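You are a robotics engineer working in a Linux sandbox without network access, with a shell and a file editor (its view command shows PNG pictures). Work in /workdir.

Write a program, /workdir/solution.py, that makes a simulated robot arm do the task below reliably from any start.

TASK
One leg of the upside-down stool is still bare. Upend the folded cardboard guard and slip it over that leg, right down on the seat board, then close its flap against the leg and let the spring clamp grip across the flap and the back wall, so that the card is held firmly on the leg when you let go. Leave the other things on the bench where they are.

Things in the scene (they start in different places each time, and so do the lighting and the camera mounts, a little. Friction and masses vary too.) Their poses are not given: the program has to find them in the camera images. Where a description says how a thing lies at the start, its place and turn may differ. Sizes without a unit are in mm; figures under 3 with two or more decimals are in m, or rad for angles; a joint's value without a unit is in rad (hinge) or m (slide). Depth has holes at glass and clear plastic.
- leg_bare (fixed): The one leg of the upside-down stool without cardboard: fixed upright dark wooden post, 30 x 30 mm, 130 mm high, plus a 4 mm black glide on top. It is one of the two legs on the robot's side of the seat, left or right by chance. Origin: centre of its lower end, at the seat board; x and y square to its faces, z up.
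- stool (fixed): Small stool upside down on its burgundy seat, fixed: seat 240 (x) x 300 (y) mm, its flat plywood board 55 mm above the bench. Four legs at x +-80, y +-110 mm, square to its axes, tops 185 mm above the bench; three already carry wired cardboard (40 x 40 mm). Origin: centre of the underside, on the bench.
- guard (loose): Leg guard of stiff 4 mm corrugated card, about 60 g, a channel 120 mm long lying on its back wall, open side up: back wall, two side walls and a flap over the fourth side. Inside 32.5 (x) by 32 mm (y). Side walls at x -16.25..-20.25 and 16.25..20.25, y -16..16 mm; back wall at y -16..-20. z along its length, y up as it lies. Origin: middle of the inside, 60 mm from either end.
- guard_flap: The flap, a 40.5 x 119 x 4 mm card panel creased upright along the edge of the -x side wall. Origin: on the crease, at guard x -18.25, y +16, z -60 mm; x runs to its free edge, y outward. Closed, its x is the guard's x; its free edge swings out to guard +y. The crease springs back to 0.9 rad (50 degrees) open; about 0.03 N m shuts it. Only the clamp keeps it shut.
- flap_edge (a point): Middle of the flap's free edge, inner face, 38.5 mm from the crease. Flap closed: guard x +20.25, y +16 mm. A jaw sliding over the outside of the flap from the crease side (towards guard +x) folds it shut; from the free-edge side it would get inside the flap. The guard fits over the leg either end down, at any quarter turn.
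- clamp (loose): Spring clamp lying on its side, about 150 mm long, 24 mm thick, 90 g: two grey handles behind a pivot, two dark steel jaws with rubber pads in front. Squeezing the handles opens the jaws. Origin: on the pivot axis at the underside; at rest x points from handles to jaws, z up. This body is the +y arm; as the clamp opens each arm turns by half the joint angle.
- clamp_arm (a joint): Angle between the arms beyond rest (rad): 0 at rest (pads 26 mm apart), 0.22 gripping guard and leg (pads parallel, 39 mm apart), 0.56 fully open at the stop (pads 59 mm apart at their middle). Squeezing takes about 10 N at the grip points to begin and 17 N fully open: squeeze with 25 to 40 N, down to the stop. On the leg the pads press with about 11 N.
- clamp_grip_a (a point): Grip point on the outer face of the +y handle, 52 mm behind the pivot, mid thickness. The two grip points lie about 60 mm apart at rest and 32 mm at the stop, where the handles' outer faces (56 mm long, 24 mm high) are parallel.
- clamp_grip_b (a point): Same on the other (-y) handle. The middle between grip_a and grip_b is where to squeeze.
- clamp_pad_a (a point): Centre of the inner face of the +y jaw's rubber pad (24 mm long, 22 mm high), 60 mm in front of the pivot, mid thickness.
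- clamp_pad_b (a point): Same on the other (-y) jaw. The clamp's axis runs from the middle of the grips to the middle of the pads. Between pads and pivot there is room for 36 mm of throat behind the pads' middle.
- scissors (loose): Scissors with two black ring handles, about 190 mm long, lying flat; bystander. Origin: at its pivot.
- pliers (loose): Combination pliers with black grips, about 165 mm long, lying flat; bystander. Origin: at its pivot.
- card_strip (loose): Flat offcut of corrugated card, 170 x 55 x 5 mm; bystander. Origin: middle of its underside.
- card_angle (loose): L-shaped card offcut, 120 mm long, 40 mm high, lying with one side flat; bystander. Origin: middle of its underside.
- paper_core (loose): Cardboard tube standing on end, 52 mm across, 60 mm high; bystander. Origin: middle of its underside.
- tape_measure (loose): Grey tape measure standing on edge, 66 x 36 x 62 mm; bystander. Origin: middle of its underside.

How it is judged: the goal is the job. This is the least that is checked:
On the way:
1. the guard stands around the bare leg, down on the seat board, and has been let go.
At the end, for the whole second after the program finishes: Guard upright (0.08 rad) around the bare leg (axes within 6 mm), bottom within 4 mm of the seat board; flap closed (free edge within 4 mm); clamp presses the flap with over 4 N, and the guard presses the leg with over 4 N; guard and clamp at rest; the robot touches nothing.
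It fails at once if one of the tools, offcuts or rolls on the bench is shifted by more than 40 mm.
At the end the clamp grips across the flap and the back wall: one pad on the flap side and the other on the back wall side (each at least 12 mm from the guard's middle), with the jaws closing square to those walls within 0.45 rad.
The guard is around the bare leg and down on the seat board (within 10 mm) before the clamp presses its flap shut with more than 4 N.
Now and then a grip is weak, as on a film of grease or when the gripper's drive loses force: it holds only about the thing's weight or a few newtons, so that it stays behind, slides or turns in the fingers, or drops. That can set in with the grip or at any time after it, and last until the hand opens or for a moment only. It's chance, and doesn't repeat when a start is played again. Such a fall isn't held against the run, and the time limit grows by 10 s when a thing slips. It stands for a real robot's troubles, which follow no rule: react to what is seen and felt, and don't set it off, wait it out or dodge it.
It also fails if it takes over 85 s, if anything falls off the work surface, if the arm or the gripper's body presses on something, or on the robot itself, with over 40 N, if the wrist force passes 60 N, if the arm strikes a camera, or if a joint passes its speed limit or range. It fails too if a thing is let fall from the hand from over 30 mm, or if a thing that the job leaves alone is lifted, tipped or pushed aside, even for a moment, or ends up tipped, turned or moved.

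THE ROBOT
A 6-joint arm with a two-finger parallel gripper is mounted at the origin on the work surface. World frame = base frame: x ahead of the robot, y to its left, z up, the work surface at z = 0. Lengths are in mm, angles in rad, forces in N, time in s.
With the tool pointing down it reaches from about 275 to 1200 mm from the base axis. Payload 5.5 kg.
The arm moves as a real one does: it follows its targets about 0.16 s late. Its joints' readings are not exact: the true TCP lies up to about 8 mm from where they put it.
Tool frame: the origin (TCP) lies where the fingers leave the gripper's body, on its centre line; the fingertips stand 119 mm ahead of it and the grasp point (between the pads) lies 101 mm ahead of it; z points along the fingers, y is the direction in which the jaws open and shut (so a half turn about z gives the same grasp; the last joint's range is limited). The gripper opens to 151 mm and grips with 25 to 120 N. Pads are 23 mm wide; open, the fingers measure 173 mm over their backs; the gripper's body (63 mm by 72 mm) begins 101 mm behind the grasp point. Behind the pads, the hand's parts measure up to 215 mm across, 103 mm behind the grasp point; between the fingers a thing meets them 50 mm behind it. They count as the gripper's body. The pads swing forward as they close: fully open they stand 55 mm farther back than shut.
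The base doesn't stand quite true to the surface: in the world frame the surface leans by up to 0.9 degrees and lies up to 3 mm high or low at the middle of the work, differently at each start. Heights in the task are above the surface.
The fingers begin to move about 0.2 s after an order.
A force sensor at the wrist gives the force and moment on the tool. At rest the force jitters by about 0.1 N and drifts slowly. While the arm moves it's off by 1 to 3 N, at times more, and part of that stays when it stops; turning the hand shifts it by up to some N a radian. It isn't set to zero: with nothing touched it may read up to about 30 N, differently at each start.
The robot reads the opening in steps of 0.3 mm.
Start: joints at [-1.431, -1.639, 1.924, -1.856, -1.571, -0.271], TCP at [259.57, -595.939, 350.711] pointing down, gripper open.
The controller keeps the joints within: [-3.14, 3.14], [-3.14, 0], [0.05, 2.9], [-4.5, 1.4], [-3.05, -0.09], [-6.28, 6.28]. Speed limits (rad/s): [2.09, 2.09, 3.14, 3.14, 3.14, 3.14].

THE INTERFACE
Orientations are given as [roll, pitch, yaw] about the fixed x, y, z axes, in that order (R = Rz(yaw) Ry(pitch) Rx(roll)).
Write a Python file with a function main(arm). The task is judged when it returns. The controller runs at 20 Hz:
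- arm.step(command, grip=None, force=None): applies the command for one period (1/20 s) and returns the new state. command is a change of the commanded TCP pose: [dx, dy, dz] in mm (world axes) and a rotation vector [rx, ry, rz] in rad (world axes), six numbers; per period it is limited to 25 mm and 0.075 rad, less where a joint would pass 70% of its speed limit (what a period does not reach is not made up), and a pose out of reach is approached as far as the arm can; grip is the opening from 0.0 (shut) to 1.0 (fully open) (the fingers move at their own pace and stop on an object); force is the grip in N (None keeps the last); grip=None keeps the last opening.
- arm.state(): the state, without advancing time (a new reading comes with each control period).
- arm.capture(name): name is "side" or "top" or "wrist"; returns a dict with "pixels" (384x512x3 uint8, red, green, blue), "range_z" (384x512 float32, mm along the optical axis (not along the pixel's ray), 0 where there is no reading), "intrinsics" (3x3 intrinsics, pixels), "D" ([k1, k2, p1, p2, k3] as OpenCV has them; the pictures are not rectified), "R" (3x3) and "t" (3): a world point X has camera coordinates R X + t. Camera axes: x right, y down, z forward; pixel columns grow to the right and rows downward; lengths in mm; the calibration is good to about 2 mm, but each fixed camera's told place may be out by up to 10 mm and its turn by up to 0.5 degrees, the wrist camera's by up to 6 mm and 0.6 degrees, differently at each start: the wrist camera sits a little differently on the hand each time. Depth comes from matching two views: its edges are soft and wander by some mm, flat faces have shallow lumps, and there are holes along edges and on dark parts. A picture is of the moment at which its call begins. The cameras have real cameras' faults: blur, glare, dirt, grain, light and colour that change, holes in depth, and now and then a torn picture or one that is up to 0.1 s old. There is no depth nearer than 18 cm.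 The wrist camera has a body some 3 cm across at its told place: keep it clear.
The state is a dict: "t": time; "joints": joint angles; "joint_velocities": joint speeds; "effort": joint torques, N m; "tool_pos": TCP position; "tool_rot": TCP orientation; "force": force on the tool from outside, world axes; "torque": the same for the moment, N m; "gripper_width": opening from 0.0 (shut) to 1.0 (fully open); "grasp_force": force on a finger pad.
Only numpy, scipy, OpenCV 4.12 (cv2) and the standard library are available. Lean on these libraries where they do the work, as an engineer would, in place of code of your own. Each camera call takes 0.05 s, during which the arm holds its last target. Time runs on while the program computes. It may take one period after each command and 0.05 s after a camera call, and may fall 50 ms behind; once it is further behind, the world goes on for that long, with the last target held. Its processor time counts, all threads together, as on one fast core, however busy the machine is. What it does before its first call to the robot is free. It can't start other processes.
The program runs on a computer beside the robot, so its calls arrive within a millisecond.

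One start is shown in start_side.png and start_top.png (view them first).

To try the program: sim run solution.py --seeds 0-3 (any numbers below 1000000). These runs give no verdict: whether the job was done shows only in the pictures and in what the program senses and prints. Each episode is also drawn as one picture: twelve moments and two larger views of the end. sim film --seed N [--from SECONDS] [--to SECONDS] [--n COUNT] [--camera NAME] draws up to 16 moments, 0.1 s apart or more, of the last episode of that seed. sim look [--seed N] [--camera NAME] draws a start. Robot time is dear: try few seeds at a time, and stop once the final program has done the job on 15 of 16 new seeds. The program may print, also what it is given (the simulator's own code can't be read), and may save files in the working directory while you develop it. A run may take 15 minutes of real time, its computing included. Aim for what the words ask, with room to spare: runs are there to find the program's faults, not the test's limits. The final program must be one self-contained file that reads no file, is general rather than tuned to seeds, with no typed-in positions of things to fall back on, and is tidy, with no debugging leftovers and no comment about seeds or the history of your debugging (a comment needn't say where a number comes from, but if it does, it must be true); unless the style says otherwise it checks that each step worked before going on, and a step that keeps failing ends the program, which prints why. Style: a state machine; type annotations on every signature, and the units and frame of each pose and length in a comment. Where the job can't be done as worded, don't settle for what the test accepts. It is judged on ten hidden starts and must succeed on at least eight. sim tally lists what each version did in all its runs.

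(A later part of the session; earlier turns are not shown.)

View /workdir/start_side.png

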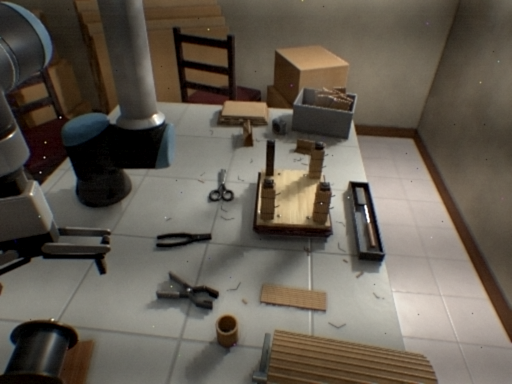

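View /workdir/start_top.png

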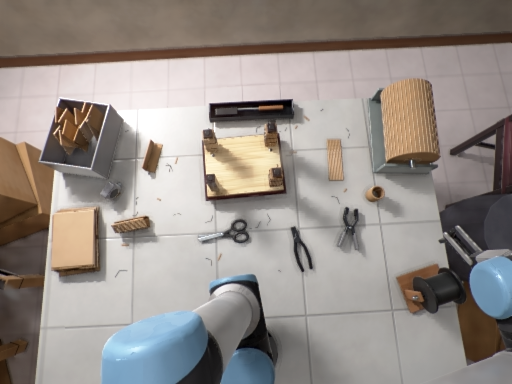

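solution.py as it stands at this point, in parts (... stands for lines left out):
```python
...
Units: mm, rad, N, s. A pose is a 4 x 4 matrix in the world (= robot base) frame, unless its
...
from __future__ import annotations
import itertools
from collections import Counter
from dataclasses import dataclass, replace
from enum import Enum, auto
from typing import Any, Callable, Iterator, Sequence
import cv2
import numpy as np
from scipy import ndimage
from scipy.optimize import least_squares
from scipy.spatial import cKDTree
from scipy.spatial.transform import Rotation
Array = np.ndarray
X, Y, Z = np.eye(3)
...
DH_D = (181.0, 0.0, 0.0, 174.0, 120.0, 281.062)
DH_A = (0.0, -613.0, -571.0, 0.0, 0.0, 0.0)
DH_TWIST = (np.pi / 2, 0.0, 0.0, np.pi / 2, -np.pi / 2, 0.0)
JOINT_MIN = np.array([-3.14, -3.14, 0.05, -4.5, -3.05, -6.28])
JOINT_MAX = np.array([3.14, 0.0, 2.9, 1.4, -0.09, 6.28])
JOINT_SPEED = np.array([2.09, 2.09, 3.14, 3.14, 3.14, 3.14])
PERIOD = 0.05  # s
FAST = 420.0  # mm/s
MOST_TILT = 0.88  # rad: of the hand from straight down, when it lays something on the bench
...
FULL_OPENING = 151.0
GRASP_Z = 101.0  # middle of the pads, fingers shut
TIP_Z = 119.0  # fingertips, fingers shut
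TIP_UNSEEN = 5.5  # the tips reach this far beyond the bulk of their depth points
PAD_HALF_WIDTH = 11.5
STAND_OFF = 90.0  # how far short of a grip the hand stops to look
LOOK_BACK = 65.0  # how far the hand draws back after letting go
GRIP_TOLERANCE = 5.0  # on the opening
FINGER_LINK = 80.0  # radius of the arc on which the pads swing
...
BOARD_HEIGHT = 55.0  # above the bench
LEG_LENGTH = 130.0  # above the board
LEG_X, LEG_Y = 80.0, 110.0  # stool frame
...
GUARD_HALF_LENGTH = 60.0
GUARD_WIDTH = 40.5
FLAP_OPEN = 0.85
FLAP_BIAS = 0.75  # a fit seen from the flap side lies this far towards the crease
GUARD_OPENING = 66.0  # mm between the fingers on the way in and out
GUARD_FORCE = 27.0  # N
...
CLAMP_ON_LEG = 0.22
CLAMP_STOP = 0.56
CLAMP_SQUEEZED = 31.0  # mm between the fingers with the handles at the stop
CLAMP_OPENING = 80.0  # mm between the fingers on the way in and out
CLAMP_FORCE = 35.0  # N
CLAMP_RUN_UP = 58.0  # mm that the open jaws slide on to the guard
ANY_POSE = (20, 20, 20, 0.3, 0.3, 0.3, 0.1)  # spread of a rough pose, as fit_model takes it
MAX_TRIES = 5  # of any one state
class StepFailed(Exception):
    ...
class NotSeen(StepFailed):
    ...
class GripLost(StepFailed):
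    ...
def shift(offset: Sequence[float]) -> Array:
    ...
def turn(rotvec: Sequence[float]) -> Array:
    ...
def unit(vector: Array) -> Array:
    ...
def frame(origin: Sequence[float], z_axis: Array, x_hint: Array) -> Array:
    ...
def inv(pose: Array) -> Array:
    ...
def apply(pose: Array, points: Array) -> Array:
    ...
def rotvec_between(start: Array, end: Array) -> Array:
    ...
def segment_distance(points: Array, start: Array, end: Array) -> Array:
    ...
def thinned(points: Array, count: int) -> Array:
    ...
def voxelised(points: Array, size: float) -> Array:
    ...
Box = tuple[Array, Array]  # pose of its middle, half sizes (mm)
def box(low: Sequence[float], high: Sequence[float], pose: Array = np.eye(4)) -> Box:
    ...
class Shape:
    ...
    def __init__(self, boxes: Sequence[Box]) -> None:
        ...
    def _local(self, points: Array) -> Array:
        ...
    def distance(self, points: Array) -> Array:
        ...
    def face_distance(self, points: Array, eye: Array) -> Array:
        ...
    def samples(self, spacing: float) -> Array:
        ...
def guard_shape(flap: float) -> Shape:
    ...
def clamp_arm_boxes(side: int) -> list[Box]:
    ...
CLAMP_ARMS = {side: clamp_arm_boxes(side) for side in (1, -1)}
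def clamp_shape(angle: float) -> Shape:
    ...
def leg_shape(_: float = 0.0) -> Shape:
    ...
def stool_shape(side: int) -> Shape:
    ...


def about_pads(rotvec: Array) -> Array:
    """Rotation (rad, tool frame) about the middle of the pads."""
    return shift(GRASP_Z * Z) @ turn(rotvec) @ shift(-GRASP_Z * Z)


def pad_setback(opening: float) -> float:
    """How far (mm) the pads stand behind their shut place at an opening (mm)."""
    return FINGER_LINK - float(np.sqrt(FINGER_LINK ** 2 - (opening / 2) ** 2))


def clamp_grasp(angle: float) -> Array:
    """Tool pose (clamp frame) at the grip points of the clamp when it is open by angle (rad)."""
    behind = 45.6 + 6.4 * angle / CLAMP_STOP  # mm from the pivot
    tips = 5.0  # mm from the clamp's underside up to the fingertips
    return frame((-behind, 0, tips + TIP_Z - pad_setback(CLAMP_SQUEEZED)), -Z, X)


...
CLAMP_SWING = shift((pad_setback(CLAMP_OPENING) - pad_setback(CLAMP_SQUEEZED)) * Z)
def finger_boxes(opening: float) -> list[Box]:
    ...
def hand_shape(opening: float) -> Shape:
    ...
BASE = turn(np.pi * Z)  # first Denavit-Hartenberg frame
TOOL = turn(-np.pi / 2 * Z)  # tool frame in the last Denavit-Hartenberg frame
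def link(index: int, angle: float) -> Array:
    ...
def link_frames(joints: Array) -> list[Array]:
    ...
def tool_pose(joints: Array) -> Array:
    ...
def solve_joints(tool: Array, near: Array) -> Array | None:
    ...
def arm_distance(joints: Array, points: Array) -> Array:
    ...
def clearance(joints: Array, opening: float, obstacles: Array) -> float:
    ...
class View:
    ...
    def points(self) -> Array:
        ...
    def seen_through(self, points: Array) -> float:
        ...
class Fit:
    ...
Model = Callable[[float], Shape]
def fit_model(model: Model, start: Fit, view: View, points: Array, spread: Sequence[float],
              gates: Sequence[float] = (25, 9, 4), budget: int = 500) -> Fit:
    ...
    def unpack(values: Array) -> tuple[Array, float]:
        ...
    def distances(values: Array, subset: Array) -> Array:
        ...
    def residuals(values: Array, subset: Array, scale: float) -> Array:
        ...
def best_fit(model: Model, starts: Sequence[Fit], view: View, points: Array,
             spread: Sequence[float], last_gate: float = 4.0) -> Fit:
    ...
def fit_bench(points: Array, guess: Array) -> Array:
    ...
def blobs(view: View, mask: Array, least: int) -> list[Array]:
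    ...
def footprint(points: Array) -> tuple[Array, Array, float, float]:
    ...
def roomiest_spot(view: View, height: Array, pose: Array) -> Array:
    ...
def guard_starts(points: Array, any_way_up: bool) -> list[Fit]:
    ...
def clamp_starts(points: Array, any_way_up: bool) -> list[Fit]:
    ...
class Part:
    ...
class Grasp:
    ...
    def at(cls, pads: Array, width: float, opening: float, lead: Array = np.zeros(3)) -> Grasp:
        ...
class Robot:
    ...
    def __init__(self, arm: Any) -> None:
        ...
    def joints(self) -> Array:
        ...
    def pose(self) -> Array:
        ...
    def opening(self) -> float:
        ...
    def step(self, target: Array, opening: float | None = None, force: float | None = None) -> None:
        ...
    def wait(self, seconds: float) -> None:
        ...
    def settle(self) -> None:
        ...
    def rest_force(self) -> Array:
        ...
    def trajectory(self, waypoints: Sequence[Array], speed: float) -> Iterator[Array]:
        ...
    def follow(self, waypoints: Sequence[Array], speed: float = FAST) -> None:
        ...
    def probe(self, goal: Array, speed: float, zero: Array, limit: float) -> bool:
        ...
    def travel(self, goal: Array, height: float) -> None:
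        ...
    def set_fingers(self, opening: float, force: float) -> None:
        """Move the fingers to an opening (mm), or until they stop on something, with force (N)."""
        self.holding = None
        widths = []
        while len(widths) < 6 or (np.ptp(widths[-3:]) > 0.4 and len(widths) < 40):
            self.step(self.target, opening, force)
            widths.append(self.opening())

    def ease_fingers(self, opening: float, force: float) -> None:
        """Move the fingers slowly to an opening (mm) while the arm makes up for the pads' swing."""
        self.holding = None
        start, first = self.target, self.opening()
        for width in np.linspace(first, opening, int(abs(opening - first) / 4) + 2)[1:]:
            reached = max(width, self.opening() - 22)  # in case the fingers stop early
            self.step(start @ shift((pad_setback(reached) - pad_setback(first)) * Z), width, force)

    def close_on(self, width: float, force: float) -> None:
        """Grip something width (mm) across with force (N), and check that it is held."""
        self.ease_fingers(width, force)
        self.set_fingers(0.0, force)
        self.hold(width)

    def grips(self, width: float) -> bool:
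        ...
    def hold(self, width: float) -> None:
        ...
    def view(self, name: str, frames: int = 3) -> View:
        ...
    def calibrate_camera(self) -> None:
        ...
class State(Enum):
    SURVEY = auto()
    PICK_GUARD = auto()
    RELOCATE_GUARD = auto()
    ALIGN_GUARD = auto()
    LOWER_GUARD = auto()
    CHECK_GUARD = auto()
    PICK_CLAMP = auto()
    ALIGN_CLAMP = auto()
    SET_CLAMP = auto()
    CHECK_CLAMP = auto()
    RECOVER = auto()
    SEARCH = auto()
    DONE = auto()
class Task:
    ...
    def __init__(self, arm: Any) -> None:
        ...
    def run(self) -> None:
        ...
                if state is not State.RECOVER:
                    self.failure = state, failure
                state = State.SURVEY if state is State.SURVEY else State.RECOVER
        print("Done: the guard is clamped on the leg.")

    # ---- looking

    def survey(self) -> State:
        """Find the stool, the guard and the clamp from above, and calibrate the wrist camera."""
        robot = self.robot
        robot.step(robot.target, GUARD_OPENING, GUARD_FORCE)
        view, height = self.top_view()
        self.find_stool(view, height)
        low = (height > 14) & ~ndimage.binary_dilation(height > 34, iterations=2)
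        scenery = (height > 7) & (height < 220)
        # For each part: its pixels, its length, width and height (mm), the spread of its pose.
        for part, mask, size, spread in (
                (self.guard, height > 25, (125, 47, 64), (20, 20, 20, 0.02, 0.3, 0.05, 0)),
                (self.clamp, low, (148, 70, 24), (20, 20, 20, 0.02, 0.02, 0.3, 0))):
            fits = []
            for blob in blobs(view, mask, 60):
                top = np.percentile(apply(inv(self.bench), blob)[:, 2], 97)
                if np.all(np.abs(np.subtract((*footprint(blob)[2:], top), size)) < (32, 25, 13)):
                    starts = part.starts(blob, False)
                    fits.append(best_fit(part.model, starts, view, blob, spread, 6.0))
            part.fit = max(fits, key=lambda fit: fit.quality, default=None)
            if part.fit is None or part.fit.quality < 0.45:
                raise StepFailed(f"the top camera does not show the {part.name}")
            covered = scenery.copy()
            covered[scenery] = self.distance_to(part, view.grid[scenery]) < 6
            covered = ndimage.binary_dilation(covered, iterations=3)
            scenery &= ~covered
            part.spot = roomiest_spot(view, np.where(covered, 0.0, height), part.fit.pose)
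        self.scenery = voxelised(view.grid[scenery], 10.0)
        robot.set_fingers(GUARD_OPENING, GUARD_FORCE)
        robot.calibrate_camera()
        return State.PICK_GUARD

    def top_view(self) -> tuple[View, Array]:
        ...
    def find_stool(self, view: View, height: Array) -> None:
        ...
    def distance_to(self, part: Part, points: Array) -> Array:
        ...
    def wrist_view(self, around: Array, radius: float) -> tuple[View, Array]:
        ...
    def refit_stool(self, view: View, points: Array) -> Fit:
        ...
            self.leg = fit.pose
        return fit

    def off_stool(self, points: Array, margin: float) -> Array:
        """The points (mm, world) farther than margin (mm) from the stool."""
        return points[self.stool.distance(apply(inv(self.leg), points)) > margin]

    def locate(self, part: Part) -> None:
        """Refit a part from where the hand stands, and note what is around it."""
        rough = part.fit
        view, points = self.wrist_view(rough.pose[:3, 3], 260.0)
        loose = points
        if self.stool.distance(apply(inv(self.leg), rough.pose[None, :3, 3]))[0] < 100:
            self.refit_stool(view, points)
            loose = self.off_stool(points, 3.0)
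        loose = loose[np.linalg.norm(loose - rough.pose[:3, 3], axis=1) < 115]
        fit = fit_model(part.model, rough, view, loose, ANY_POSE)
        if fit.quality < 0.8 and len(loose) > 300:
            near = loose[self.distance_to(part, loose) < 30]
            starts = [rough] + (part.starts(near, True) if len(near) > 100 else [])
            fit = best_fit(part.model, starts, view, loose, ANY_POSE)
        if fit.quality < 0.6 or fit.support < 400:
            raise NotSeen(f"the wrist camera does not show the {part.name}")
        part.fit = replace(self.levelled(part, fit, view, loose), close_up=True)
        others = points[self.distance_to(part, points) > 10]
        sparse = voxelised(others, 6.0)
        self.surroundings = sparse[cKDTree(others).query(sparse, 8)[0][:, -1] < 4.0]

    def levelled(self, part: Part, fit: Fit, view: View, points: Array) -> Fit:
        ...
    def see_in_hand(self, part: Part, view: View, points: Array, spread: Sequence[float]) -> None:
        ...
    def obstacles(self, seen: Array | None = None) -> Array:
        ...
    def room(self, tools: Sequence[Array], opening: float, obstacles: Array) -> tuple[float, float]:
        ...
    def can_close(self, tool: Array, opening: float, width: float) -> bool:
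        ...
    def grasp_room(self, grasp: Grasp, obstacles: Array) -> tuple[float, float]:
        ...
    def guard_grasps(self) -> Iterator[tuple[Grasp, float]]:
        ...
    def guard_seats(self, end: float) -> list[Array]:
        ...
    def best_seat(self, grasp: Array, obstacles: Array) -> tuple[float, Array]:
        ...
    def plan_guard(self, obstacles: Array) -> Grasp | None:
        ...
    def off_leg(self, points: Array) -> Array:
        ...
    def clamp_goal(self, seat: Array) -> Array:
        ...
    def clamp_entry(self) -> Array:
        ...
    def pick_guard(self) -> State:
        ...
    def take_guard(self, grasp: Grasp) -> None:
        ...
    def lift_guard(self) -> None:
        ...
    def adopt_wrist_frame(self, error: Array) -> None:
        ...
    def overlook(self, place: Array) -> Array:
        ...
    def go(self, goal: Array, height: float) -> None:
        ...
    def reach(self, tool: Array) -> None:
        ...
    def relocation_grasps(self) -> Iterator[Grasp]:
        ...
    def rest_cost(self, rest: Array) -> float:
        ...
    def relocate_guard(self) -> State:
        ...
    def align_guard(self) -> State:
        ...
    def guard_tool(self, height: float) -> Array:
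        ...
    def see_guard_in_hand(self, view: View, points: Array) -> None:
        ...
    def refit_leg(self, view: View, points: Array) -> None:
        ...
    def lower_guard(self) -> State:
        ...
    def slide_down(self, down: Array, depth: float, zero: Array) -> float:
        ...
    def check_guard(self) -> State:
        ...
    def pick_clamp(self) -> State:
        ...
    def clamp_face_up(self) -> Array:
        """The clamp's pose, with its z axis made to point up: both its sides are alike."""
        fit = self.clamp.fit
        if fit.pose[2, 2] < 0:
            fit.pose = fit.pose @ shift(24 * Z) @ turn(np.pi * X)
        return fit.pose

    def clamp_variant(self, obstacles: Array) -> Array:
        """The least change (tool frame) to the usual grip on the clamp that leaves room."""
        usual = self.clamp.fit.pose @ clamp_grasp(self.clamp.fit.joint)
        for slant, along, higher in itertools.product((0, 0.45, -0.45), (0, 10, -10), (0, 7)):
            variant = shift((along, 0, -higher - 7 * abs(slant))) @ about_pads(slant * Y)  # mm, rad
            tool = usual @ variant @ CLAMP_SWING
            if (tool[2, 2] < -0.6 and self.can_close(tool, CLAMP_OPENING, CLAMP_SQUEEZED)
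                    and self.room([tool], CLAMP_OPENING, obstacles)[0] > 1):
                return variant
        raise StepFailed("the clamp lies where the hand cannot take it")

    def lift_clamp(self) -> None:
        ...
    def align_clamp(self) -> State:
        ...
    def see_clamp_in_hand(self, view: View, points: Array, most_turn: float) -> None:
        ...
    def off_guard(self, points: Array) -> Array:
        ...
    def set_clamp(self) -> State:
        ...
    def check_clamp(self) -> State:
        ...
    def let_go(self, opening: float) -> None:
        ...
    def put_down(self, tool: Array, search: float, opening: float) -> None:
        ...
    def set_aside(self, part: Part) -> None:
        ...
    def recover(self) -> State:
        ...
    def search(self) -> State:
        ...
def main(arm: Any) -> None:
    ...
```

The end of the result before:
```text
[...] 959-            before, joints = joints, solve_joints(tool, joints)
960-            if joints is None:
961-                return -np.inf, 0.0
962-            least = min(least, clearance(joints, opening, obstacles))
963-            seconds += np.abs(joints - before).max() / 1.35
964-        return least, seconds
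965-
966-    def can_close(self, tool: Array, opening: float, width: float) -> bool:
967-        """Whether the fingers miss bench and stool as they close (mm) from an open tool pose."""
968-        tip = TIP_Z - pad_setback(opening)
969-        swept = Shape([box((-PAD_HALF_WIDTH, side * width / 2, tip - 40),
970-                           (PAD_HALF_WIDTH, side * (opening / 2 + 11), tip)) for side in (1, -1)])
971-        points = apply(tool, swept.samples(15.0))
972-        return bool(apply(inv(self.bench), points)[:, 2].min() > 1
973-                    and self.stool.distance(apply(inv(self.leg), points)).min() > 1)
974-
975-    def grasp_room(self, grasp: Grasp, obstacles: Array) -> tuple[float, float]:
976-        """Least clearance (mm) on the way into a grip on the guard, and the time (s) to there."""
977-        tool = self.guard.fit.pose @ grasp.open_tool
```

```bash
cd /workdir && for s in $(seq 200 215); do sim film --seed $s --from 0 --to 36.5 --n 2 --camera side; done; python3 -c "
import cv2,glob;print(cv2.imread(sorted(glob.glob('pics/part_*_215.png'))[-1]).shape)"
```

```text
picture: /workdir/pics/part_8_200.png
picture: /workdir/pics/part_9_201.png
picture: /workdir/pics/part_10_202.png
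picture: /workdir/pics/part_11_203.png
picture: /workdir/pics/part_12_204.png
picture: /workdir/pics/part_13_205.png
picture: /workdir/pics/part_14_206.png
picture: /workdir/pics/part_15_207.png
picture: /workdir/pics/part_16_208.png
picture: /workdir/pics/part_17_209.png
picture: /workdir/pics/part_18_210.png
picture: /workdir/pics/part_19_211.png
picture: /workdir/pics/part_20_212.png
picture: /workdir/pics/part_21_213.png
picture: /workdir/pics/part_22_214.png
picture: /workdir/pics/part_23_215.png
(450, 1200, 3)
```

```bash
cd /workdir && python3 -c "
import cv2,glob,numpy as np
L=[]
for i,s in enumerate(range(200,216)):
    im=cv2.imread(f'pics/part_{8+i}_{s}.png',0).astype(np.float32)
    a,b=im[:,:600],im[:,600:]
    n=lambda x:(lambda l:l-cv2.GaussianBlur(l,(0,0),8))(np.log(cv2.GaussianBlur(x,(0,0),.8)+10))
    d=np.clip(128+400*(n(a)-n(b)),0,255).astype(np.uint8)[110:450,170:450]
    d=cv2.resize(d,None,fx=1.25,fy=1.1);cv2.putText(d,str(s),(4,18),0,.6,255,2);L.append(d)
cv2.imwrite('diff.png',np.vstack([np.hstack(L[i:i+4]) for i in range(0,16,4)]))"
```

View /workdir/diff.png

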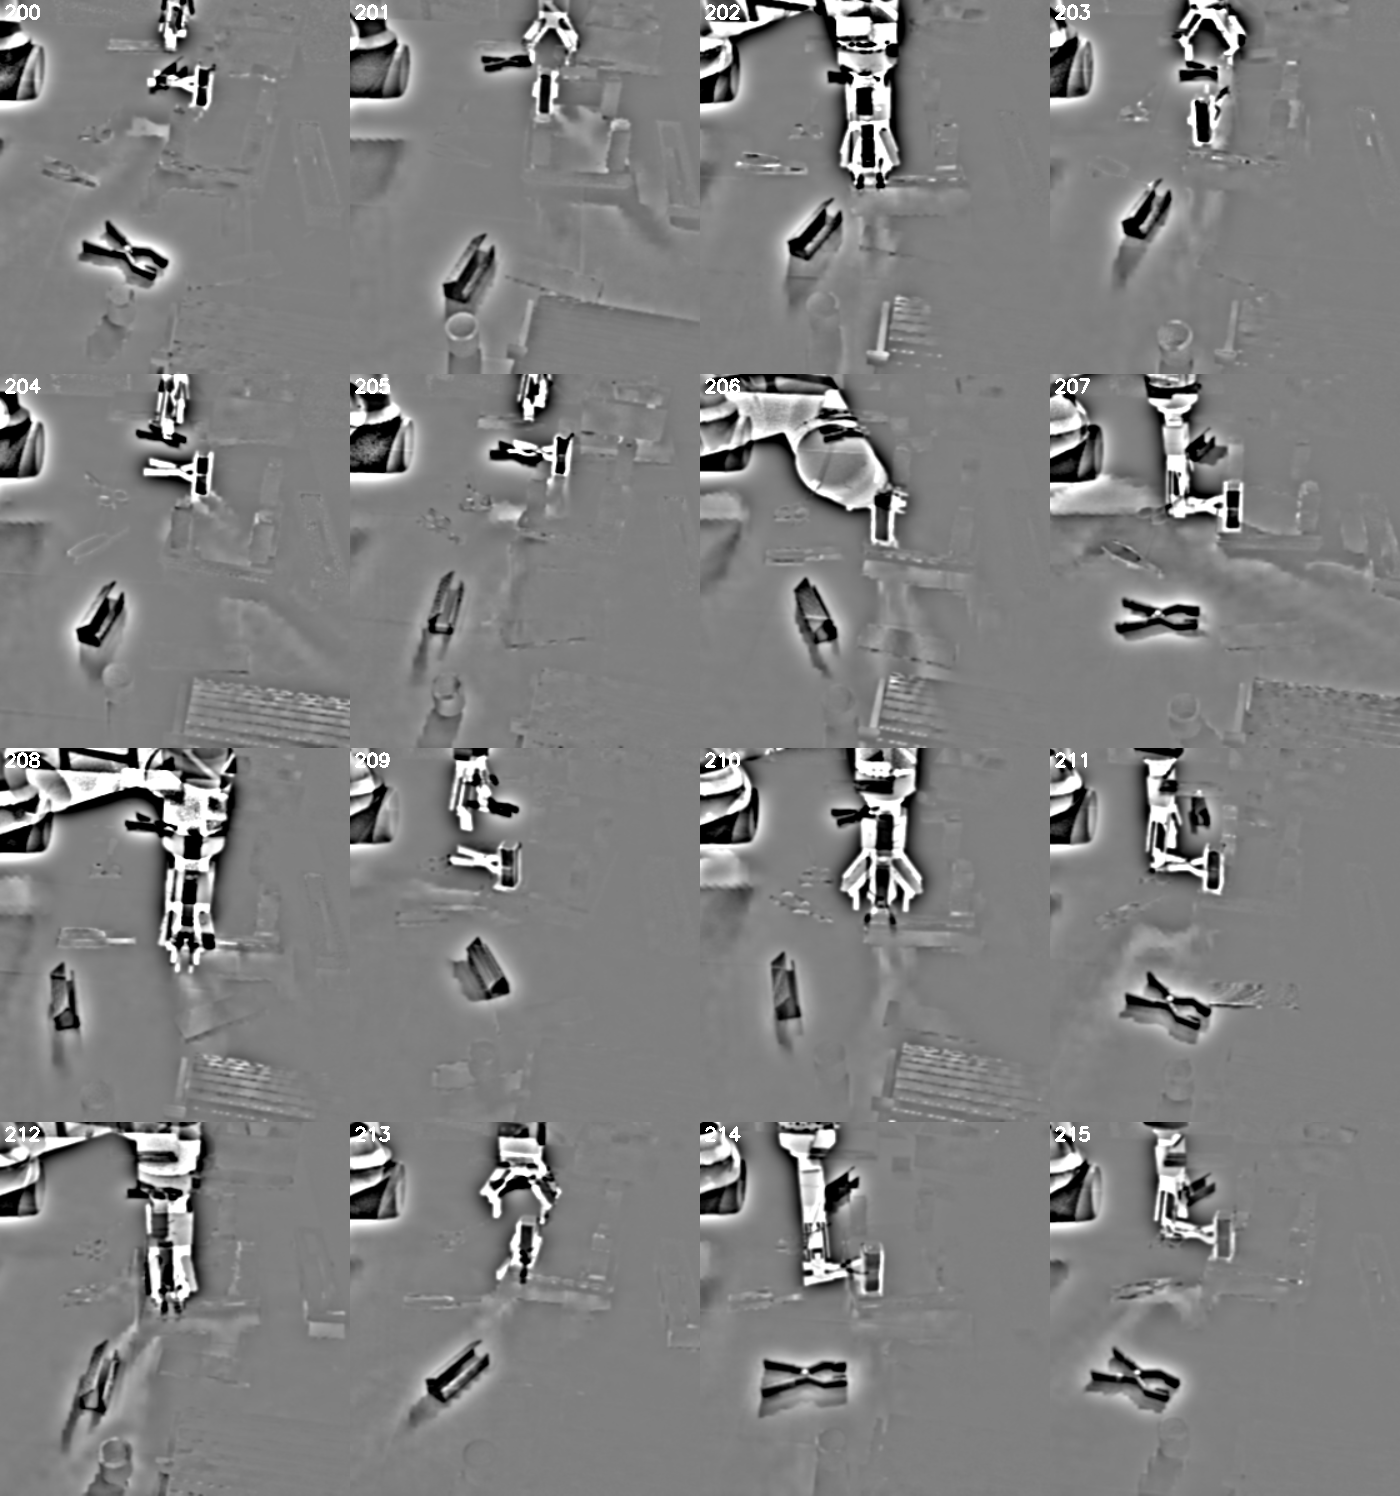

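```bash
cd /workdir && grep -A14 "^seed 211: " f2.txt; sim film --seed 211 --from 25 --to 29.5 --n 16 --camera wrist;  sim film --seed 211 --from 25 --to 29.5 --n 16 --camera top; sed -n 1297,1350p solution.py; grep -n "def clamp_grasp" -A16 solution.py; grep -n "^CLAMP_" solution.py; grep -n "def clamp_variant" -A30 solution.py;  grep -n "def close_on" -A25 solution.py; grep -n "def reach" -A22 solution.py
```

```text
seed 211: ran (39.31 s, 1.51 s of it while the program computed)
  peaks (forces smoothed over 0.04 s; joint_speed as a share of its limit): {'wrist_N': 17.47, 'joint_speed': 0.52}
  printed:
      0.0 s  SURVEY
      0.9 s  PICK_GUARD
      9.4 s  ALIGN_GUARD
     14.2 s  LOWER_GUARD
     21.6 s  CHECK_GUARD
    Guard 8 mm off the leg's axis, -0 mm over the board.
     22.1 s  PICK_CLAMP
     28.9 s  ALIGN_CLAMP
     33.1 s  SET_CLAMP
     36.7 s  CHECK_CLAMP
    Flap shut; clamp open by 0.23 rad, askew by 0.01 rad, its pads at (1, 0, 1) mm in the guard.
    Done: the guard is clamped on the leg.
picture: /workdir/pics/part_24_211.png
picture: /workdir/pics/part_25_211.png
    def pick_clamp(self) -> State:
        """Look at the clamp from close by, squeeze its handles to the stop and lift it."""
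        robot, clamp = self.robot, self.clamp
        robot.step(robot.target, CLAMP_OPENING, CLAMP_FORCE)
        for _ in range(3):
            stand = self.clamp_face_up() @ shift((15, 0, 80)) @ clamp_grasp(0.0)
            if stand[2, 2] > -0.8 or self.room([stand], CLAMP_OPENING, self.obstacles())[0] < 20:
                stand = self.overlook(clamp.fit.pose[:3, 3])
            self.go(stand, 260.0)
            self.locate(clamp)
            tool = self.clamp_face_up() @ clamp_grasp(0.0)
            if np.linalg.norm(rotvec_between(stand, tool)) < 0.3:
                break
        variant = self.clamp_variant(self.obstacles(self.surroundings))
        tool = clamp.fit.pose @ clamp_grasp(clamp.fit.joint) @ variant @ CLAMP_SWING
        if np.linalg.norm(rotvec_between(stand, tool)) > 0.3:
            self.go(tool @ shift(-STAND_OFF * Z), 260.0)
        self.reach(tool)
        clamp.held = Fit(inv(clamp_grasp(CLAMP_STOP) @ variant), CLAMP_STOP)
        self.picked_at = robot.target
        robot.close_on(CLAMP_SQUEEZED, CLAMP_FORCE)
        self.lift_clamp()
        return State.ALIGN_CLAMP

    def clamp_face_up(self) -> Array:
        """The clamp's pose, with its z axis made to point up: both its sides are alike."""
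        fit = self.clamp.fit
        if fit.pose[2, 2] < 0:
            fit.pose = fit.pose @ shift(24 * Z) @ turn(np.pi * X)
        return fit.pose

    def clamp_variant(self, obstacles: Array) -> Array:
        """The least change (tool frame) to the usual grip on the clamp that leaves room."""
        usual = self.clamp.fit.pose @ clamp_grasp(self.clamp.fit.joint)
        for slant, along, higher in itertools.product((0, 0.45, -0.45), (0, 10, -10), (0, 7)):
            variant = shift((along, 0, -higher - 7 * abs(slant))) @ about_pads(slant * Y)  # mm, rad
            tool = usual @ variant @ CLAMP_SWING
            if (tool[2, 2] < -0.6 and self.can_close(tool, CLAMP_OPENING, CLAMP_SQUEEZED)
                    and self.room([tool], CLAMP_OPENING, obstacles)[0] > 1):
                return variant
        raise StepFailed("the clamp lies where the hand cannot take it")

    def lift_clamp(self) -> None:
        """Raise the held clamp, first drawing its jaws back if they are round the guard."""
        robot = self.robot
        pose = robot.target @ self.clamp.held.pose
        x, y, _ = apply(inv(pose), apply(self.leg, GUARD_HALF_LENGTH * Z))
        if abs(y) < 25 and 0 < x < 110:
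            robot.follow([shift((x - 115) * pose[:3, 0]) @ robot.target], 80.0)
        robot.follow([shift(40 * Z) @ robot.target], 150.0)

    def align_clamp(self) -> State:
        """Look at the clamp in the hand and at the stool, then come down behind the crease."""
        robot, clamp = self.robot, self.clamp
262:def clamp_grasp(angle: float) -> Array:
263-    """Tool pose (clamp frame) at the grip points of the clamp when it is open by angle (rad)."""
264-    behind = 45.6 + 6.4 * angle / CLAMP_STOP  # mm from the pivot
265-    tips = 5.0  # mm from the clamp's underside up to the fingertips
266-    return frame((-behind, 0, tips + TIP_Z - pad_setback(CLAMP_SQUEEZED)), -Z, X)
267-
268-
269-# How far (tool frame) the hand goes deeper while its fingers are open beside the clamp.
270-CLAMP_SWING = shift((pad_setback(CLAMP_OPENING) - pad_setback(CLAMP_SQUEEZED)) * Z)
271-
272-
273-def finger_boxes(opening: float) -> list[Box]:
274-    """The two fingers and their links (tool frame) at an opening (mm)."""
275-    tip, inner = TIP_Z - pad_setback(opening), opening / 2
276-    boxes = []
277-    for side in (1, -1):
278-        boxes += [box((-PAD_HALF_WIDTH, side * inner, tip - 42),
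67:CLAMP_ON_LEG = 0.22
68:CLAMP_STOP = 0.56
69:CLAMP_SQUEEZED = 31.0  # mm between the fingers with the handles at the stop
70:CLAMP_OPENING = 80.0  # mm between the fingers on the way in and out
71:CLAMP_FORCE = 35.0  # N
72:CLAMP_RUN_UP = 58.0  # mm that the open jaws slide on to the guard
223:CLAMP_ARMS = {side: clamp_arm_boxes(side) for side in (1, -1)}
270:CLAMP_SWING = shift((pad_setback(CLAMP_OPENING) - pad_setback(CLAMP_SQUEEZED)) * Z)
1328:    def clamp_variant(self, obstacles: Array) -> Array:
1329-        """The least change (tool frame) to the usual grip on the clamp that leaves room."""
1330-        usual = self.clamp.fit.pose @ clamp_grasp(self.clamp.fit.joint)
1331-        for slant, along, higher in itertools.product((0, 0.45, -0.45), (0, 10, -10), (0, 7)):
1332-            variant = shift((along, 0, -higher - 7 * abs(slant))) @ about_pads(slant * Y)  # mm, rad
1333-            tool = usual @ variant @ CLAMP_SWING
1334-            if (tool[2, 2] < -0.6 and self.can_close(tool, CLAMP_OPENING, CLAMP_SQUEEZED)
1335-                    and self.room([tool], CLAMP_OPENING, obstacles)[0] > 1):
1336-                return variant
1337-        raise StepFailed("the clamp lies where the hand cannot take it")
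1338-
1339-    def lift_clamp(self) -> None:
1340-        """Raise the held clamp, first drawing its jaws back if they are round the guard."""
1341-        robot = self.robot
1342-        pose = robot.target @ self.clamp.held.pose
1343-        x, y, _ = apply(inv(pose), apply(self.leg, GUARD_HALF_LENGTH * Z))
1344-        if abs(y) < 25 and 0 < x < 110:
1345-            robot.follow([shift((x - 115) * pose[:3, 0]) @ robot.target], 80.0)
1346-        robot.follow([shift(40 * Z) @ robot.target], 150.0)
1347-
1348-    def align_clamp(self) -> State:
1349-        """Look at the clamp in the hand and at the stool, then come down behind the crease."""
1350-        robot, clamp = self.robot, self.clamp
1351-        beside = shift((35, 85, 125))  # mm, clamp frame: here the jaws do not hide the leg
1352-        robot.travel(self.clamp_goal(self.seat) @ beside @ inv(clamp.held.pose), 250.0)
1353-        view, points = self.wrist_view(apply(self.leg, 100 * Z), 330.0)
1354-        self.see_clamp_in_hand(view, points, 0.4)
1355-        if self.refit_stool(view, points[self.distance_to(clamp, points) > 6]).quality < 0.5:
1356-            raise StepFailed("the wrist camera does not show the stool")
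1357-        behind = self.clamp_entry()
1358-        robot.follow([behind @ shift((-CLAMP_RUN_UP, 0, height)) @ inv(clamp.held.pose)
687:    def close_on(self, width: float, force: float) -> None:
688-        """Grip something width (mm) across with force (N), and check that it is held."""
689-        self.ease_fingers(width, force)
690-        self.set_fingers(0.0, force)
691-        self.hold(width)
692-
693-    def grips(self, width: float) -> bool:
694-        """Whether the fingers are about width (mm) apart."""
695-        return abs(self.opening() - width) < GRIP_TOLERANCE
696-
697-    def hold(self, width: float) -> None:
698-        """Check that the fingers are closed on something width (mm) across, now and from now on."""
699-        if not self.grips(width):
700-            raise StepFailed(f"the fingers closed to {self.opening():.0f} mm, not {width:.0f} mm")
701-        self.holding = width
702-
703-    def view(self, name: str, frames: int = 3) -> View:
704-        """Merge the depth of several pictures; a pixel counts if two of them agree."""
705-        shots = [self.arm.capture(name) for _ in range(frames)]
706-        shot = shots[-1]
707-        intrinsics, distortion = np.array(shot["intrinsics"]), np.array(shot["D"])
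708-        stack = np.array([each["range_z"] for each in shots])
709-        if name not in self.rays:
710-            pixels = np.dstack(np.indices(stack.shape[1:], float)[::-1])
711-            flat = cv2.undistortPoints(pixels.reshape(-1, 1, 2), intrinsics, distortion)
712-            self.rays[name] = np.dstack([flat.reshape(pixels.shape), np.ones(stack.shape[1:])])
1109:    def reach(self, tool: Array) -> None:
1110-        """Bring the open hand to a tool pose along its own axis, feeling for contact."""
1111-        robot = self.robot
1112-        zero = robot.rest_force()
1113-        robot.follow([tool @ shift(-65 * Z)], 150.0)
1114-        stages = (18, 100.0, 9.0), (4, 45.0, 7.0), (0, 15.0, 6.0)  # mm short of the pose, mm/s, N
1115-        if any(robot.probe(tool @ shift(-short * Z), speed, zero, limit)
1116-               for short, speed, limit in stages):
1117-            robot.follow([robot.target @ shift(-2 * Z)], 40.0)
1118-            if np.linalg.norm(robot.target[:3, 3] - tool[:3, 3]) > 9:
1119-                raise StepFailed("the fingers met something on the way in")
1120-
1121-    def relocation_grasps(self) -> Iterator[Grasp]:
1122-        """Ways to take a lying guard: across its side walls, its flap and back, or its ends.
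1123-
1124-        The pads' places are in mm in the guard frame, their slants in rad.
1125-        """
1126-        up = self.guard.fit.pose[2, :3]  # world z in the guard frame
1127-        if abs(up[2]) > 0.8:
1128-            return
1129-        level = unit(up * (1, 1, 0))
1130-        for sign in (1, -1):
1131-            if up[1] > 0.7:
```

View /workdir/pics/part_24_211.png

```bash
cd /workdir && grep -n "def locate" -A40 solution.py; grep -n "surroundings" solution.py; sed -n 195,262p solution.py; grep -n "def ease_fingers" -A16 solution.py; grep -n "def pad_setback" -A8 solution.py;  grep -n "def survey" -A50 solution.py
```

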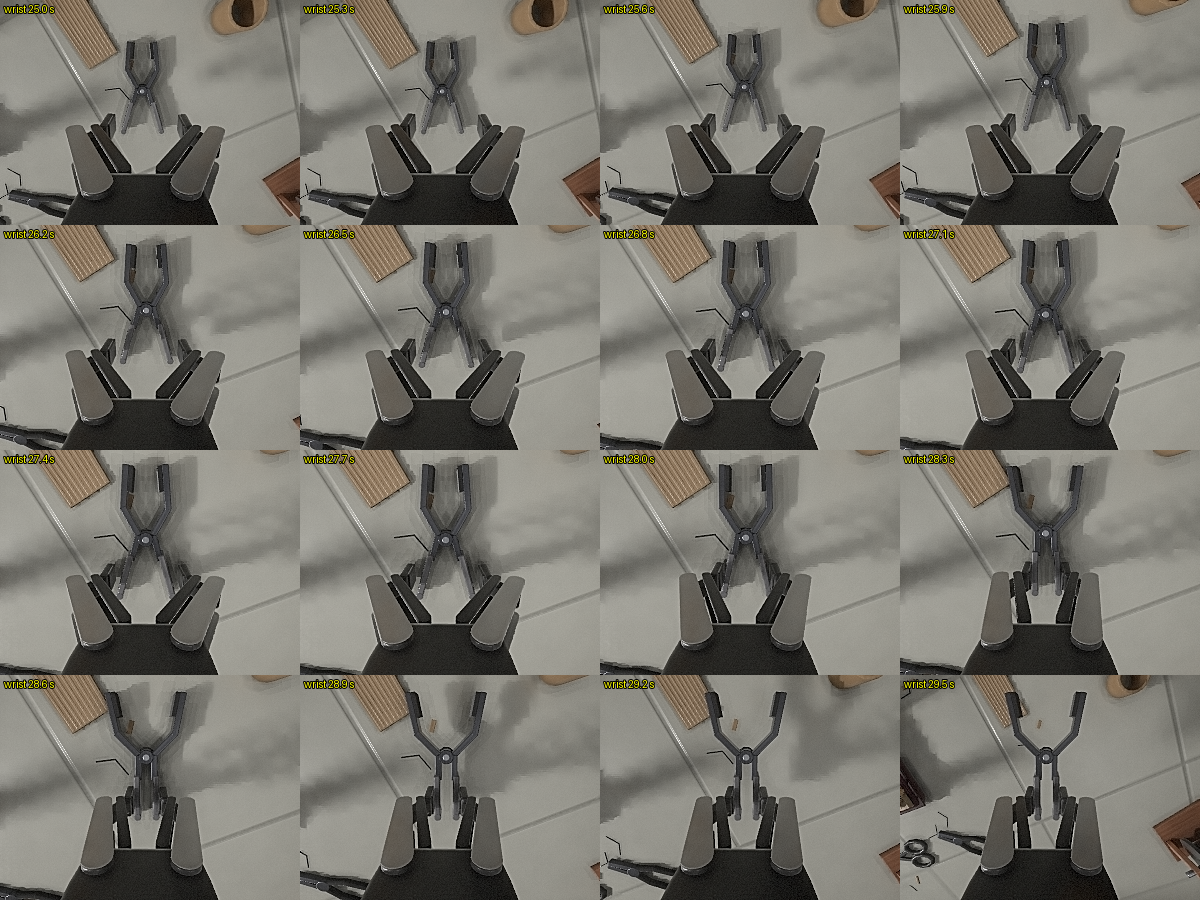

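```text
899:    def locate(self, part: Part) -> None:
900-        """Refit a part from where the hand stands, and note what is around it."""
901-        rough = part.fit
902-        view, points = self.wrist_view(rough.pose[:3, 3], 260.0)
903-        loose = points
904-        if self.stool.distance(apply(inv(self.leg), rough.pose[None, :3, 3]))[0] < 100:
905-            self.refit_stool(view, points)
906-            loose = self.off_stool(points, 3.0)
907-        loose = loose[np.linalg.norm(loose - rough.pose[:3, 3], axis=1) < 115]
908-        fit = fit_model(part.model, rough, view, loose, ANY_POSE)
909-        if fit.quality < 0.8 and len(loose) > 300:
910-            near = loose[self.distance_to(part, loose) < 30]
911-            starts = [rough] + (part.starts(near, True) if len(near) > 100 else [])
912-            fit = best_fit(part.model, starts, view, loose, ANY_POSE)
913-        if fit.quality < 0.6 or fit.support < 400:
914-            raise NotSeen(f"the wrist camera does not show the {part.name}")
915-        part.fit = replace(self.levelled(part, fit, view, loose), close_up=True)
916-        others = points[self.distance_to(part, points) > 10]
917-        sparse = voxelised(others, 6.0)
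918-        self.surroundings = sparse[cKDTree(others).query(sparse, 8)[0][:, -1] < 4.0]
919-
920-    def levelled(self, part: Part, fit: Fit, view: View, points: Array) -> Fit:
921-        """If a part nearly lies flat on one of its faces, refit it lying flat."""
922-        up = self.bench[:3, 2] @ fit.pose[:3, :3]
923-        axis = int(np.abs(up).argmax())
924-        tilt = np.cross(np.sign(up[axis]) * np.eye(3)[axis], up)
925-        if np.linalg.norm(tilt) > 0.12:
926-            return fit
927-        spread = [5, 5, 5, 0.003, 0.003, 0.003, 0.1]
928-        spread[3 + axis] = 0.1
929-        flat = fit_model(part.model, replace(fit, pose=fit.pose @ turn(tilt)), view, points,
930-                         spread, (6, 4))
931-        return flat if flat.support > 0.96 * fit.support else fit
932-
933-    def see_in_hand(self, part: Part, view: View, points: Array, spread: Sequence[float]) -> None:
934-        """Update how a part sits in the hand; it may have slid, or turned about the tool's y."""
935-        tool = self.robot.pose()
936-        points = points[np.abs(apply(inv(tool), points)[:, 1]) < 50]
937-        fit = fit_model(part.model, replace(part.held, pose=tool @ part.held.pose), view, points,
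938-                        spread, (15, 6, 3), 900)
939-        if fit.quality < 0.75 or fit.support < 600:
777:        self.surroundings = np.empty((0, 3))  # mm, world: points lately seen around the part
918:        self.surroundings = sparse[cKDTree(others).query(sparse, 8)[0][:, -1] < 4.0]
1056:            obstacles = self.obstacles(self.surroundings)
1152:        obstacles, options = self.obstacles(self.surroundings), []
1167:        if self.grasp_room(grasp, self.obstacles(self.surroundings))[0] <= 0:
1310:        variant = self.clamp_variant(self.obstacles(self.surroundings))
            grids.append(apply(pose, np.stack(np.meshgrid(*axes), -1).reshape(-1, 3)))
        return np.vstack(grids)


# --------------------------------------------------------------------------------- models

def guard_shape(flap: float) -> Shape:
    """The guard (guard frame) with its flap open by the given angle (rad)."""
    crease = shift((-18.25, 16, 0)) @ turn(flap * Z)
    return Shape([box((-20.25, -20, -60), (20.25, -16, 60)),
                  box((-20.25, -16, -60), (-16.25, 16, 60)),
                  box((16.25, -16, -60), (20.25, 16, 60)),
                  box((0, 0, -59.5), (40.5, 4.6, 59.5), crease)])  # with its ribs


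def clamp_arm_boxes(side: int) -> list[Box]:
    """One arm of the clamp at rest (clamp frame); side is the sign of its y."""
    bars = (((3, 10), (32, 23.5), 6), ((32, 24), (74, 19.5), 6),  # jaw: two ends, thickness
            ((50, 16.5), (73.5, 13.9), 5),  # pad
            ((2, 10), (-20, 16), 5), ((-20, 18.5), (-74, 34), 7))  # handle
    boxes = []
    for (x0, y0), (x1, y1), thickness in bars:
        along = np.array([x1 - x0, side * (y1 - y0), 0.0])
        boxes.append(box((0, -thickness / 2, 0), (np.linalg.norm(along), thickness / 2, 24),
                         frame((x0, side * y0, 0), Z, along)))
    return boxes


CLAMP_ARMS = {side: clamp_arm_boxes(side) for side in (1, -1)}


def clamp_shape(angle: float) -> Shape:
    """The clamp opened by angle (rad). Its frame's x axis stays midway between the arms."""
    boxes = [box((-8, -8, 0), (8, 8, 24))]
    for side, arm in CLAMP_ARMS.items():
        swing = turn(side * angle / 2 * Z)
        boxes += [(swing @ pose, half) for pose, half in arm]
    return Shape(boxes)


def leg_shape(_: float = 0.0) -> Shape:
    """The bare leg with its glide (leg frame)."""
    return Shape([box((-15, -15, 0), (15, 15, LEG_LENGTH)),
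                  box((-8, -8, LEG_LENGTH), (8, 8, LEG_LENGTH + 4))])


def stool_shape(side: int) -> Shape:
    """The stool in the frame of its bare leg; side is +1 if that is the left one, else -1."""
    stool = shift((LEG_X, -side * LEG_Y, 0))
    boxes = [box((-120, -150, -BOARD_HEIGHT), (120, 150, 0), stool),
             box((-15, -15, 0), (15, 15, LEG_LENGTH))]
    for x, y in ((LEG_X, LEG_Y), (LEG_X, -LEG_Y), (-LEG_X, -side * LEG_Y)):
        boxes += [box((x - 20, y - 20, 0), (x + 20, y + 20, 120), stool),
                  box((x - 15, y - 15, 120), (x + 15, y + 15, LEG_LENGTH), stool)]
    return Shape(boxes)


def about_pads(rotvec: Array) -> Array:
    """Rotation (rad, tool frame) about the middle of the pads."""
    return shift(GRASP_Z * Z) @ turn(rotvec) @ shift(-GRASP_Z * Z)


def pad_setback(opening: float) -> float:
    """How far (mm) the pads stand behind their shut place at an opening (mm)."""
    return FINGER_LINK - float(np.sqrt(FINGER_LINK ** 2 - (opening / 2) ** 2))


def clamp_grasp(angle: float) -> Array:
679:    def ease_fingers(self, opening: float, force: float) -> None:
680-        """Move the fingers slowly to an opening (mm) while the arm makes up for the pads' swing."""
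681-        self.holding = None
682-        start, first = self.target, self.opening()
683-        for width in np.linspace(first, opening, int(abs(opening - first) / 4) + 2)[1:]:
684-            reached = max(width, self.opening() - 22)  # in case the fingers stop early
685-            self.step(start @ shift((pad_setback(reached) - pad_setback(first)) * Z), width, force)
686-
687-    def close_on(self, width: float, force: float) -> None:
688-        """Grip something width (mm) across with force (N), and check that it is held."""
689-        self.ease_fingers(width, force)
690-        self.set_fingers(0.0, force)
691-        self.hold(width)
692-
693-    def grips(self, width: float) -> bool:
694-        """Whether the fingers are about width (mm) apart."""
695-        return abs(self.opening() - width) < GRIP_TOLERANCE
257:def pad_setback(opening: float) -> float:
258-    """How far (mm) the pads stand behind their shut place at an opening (mm)."""
259-    return FINGER_LINK - float(np.sqrt(FINGER_LINK ** 2 - (opening / 2) ** 2))
260-
261-
262-def clamp_grasp(angle: float) -> Array:
263-    """Tool pose (clamp frame) at the grip points of the clamp when it is open by angle (rad)."""
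264-    behind = 45.6 + 6.4 * angle / CLAMP_STOP  # mm from the pivot
265-    tips = 5.0  # mm from the clamp's underside up to the fingertips
806:    def survey(self) -> State:
807-        """Find the stool, the guard and the clamp from above, and calibrate the wrist camera."""
808-        robot = self.robot
809-        robot.step(robot.target, GUARD_OPENING, GUARD_FORCE)
810-        view, height = self.top_view()
811-        self.find_stool(view, height)
812-        low = (height > 14) & ~ndimage.binary_dilation(height > 34, iterations=2)
813-        scenery = (height > 7) & (height < 220)
814-        # For each part: its pixels, its length, width and height (mm), the spread of its pose.
815-        for part, mask, size, spread in (
816-                (self.guard, height > 25, (125, 47, 64), (20, 20, 20, 0.02, 0.3, 0.05, 0)),
817-                (self.clamp, low, (148, 70, 24), (20, 20, 20, 0.02, 0.02, 0.3, 0))):
818-            fits = []
819-            for blob in blobs(view, mask, 60):
820-                top = np.percentile(apply(inv(self.bench), blob)[:, 2], 97)
821-                if np.all(np.abs(np.subtract((*footprint(blob)[2:], top), size)) < (32, 25, 13)):
822-                    starts = part.starts(blob, False)
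823-                    fits.append(best_fit(part.model, starts, view, blob, spread, 6.0))
824-            part.fit = max(fits, key=lambda fit: fit.quality, default=None)
825-            if part.fit is None or part.fit.quality < 0.45:
826-                raise StepFailed(f"the top camera does not show the {part.name}")
827-            covered = scenery.copy()
828-            covered[scenery] = self.distance_to(part, view.grid[scenery]) < 6
829-            covered = ndimage.binary_dilation(covered, iterations=3)
830-            scenery &= ~covered
831-            part.spot = roomiest_spot(view, np.where(covered, 0.0, height), part.fit.pose)
832-        self.scenery = voxelised(view.grid[scenery], 10.0)
833-        robot.set_fingers(GUARD_OPENING, GUARD_FORCE)
834-        robot.calibrate_camera()
835-        return State.PICK_GUARD
836-
837-    def top_view(self) -> tuple[View, Array]:
838-        """The top camera's view and its pixels' heights (mm) over the bench, without the arm."""
839-        view = self.robot.view("top", 5)
840-        view.grid -= self.top_error
841-        view.camera = shift(-self.top_error) @ view.camera
842-        self.bench = fit_bench(view.points(), self.bench)
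843-        height = np.nan_to_num(apply(inv(self.bench), view.grid)[..., 2], nan=-1.0)
844-        robot = height > 5
845-        points = view.grid[robot]
846-        robot[robot] = ((arm_distance(self.robot.joints(), points) < 30) | (points[:, 2] > 340)
847-                        | (np.linalg.norm(points - self.robot.pose()[:3, 3], axis=1) < 150))
848-        height[ndimage.binary_dilation(robot, iterations=4)] = -1.0
849-        return view, height
850-
851-    def find_stool(self, view: View, height: Array) -> None:
852-        """Take the board-sized patch at board height; the thinner near leg is the bare one."""
853-        for blob in blobs(view, np.abs(height - BOARD_HEIGHT) < 7, 1500):
854-            middle, along, length, width = footprint(blob)
855-            if abs(length - 295) > 40 or abs(width - 235) > 40:
856-                continue
```

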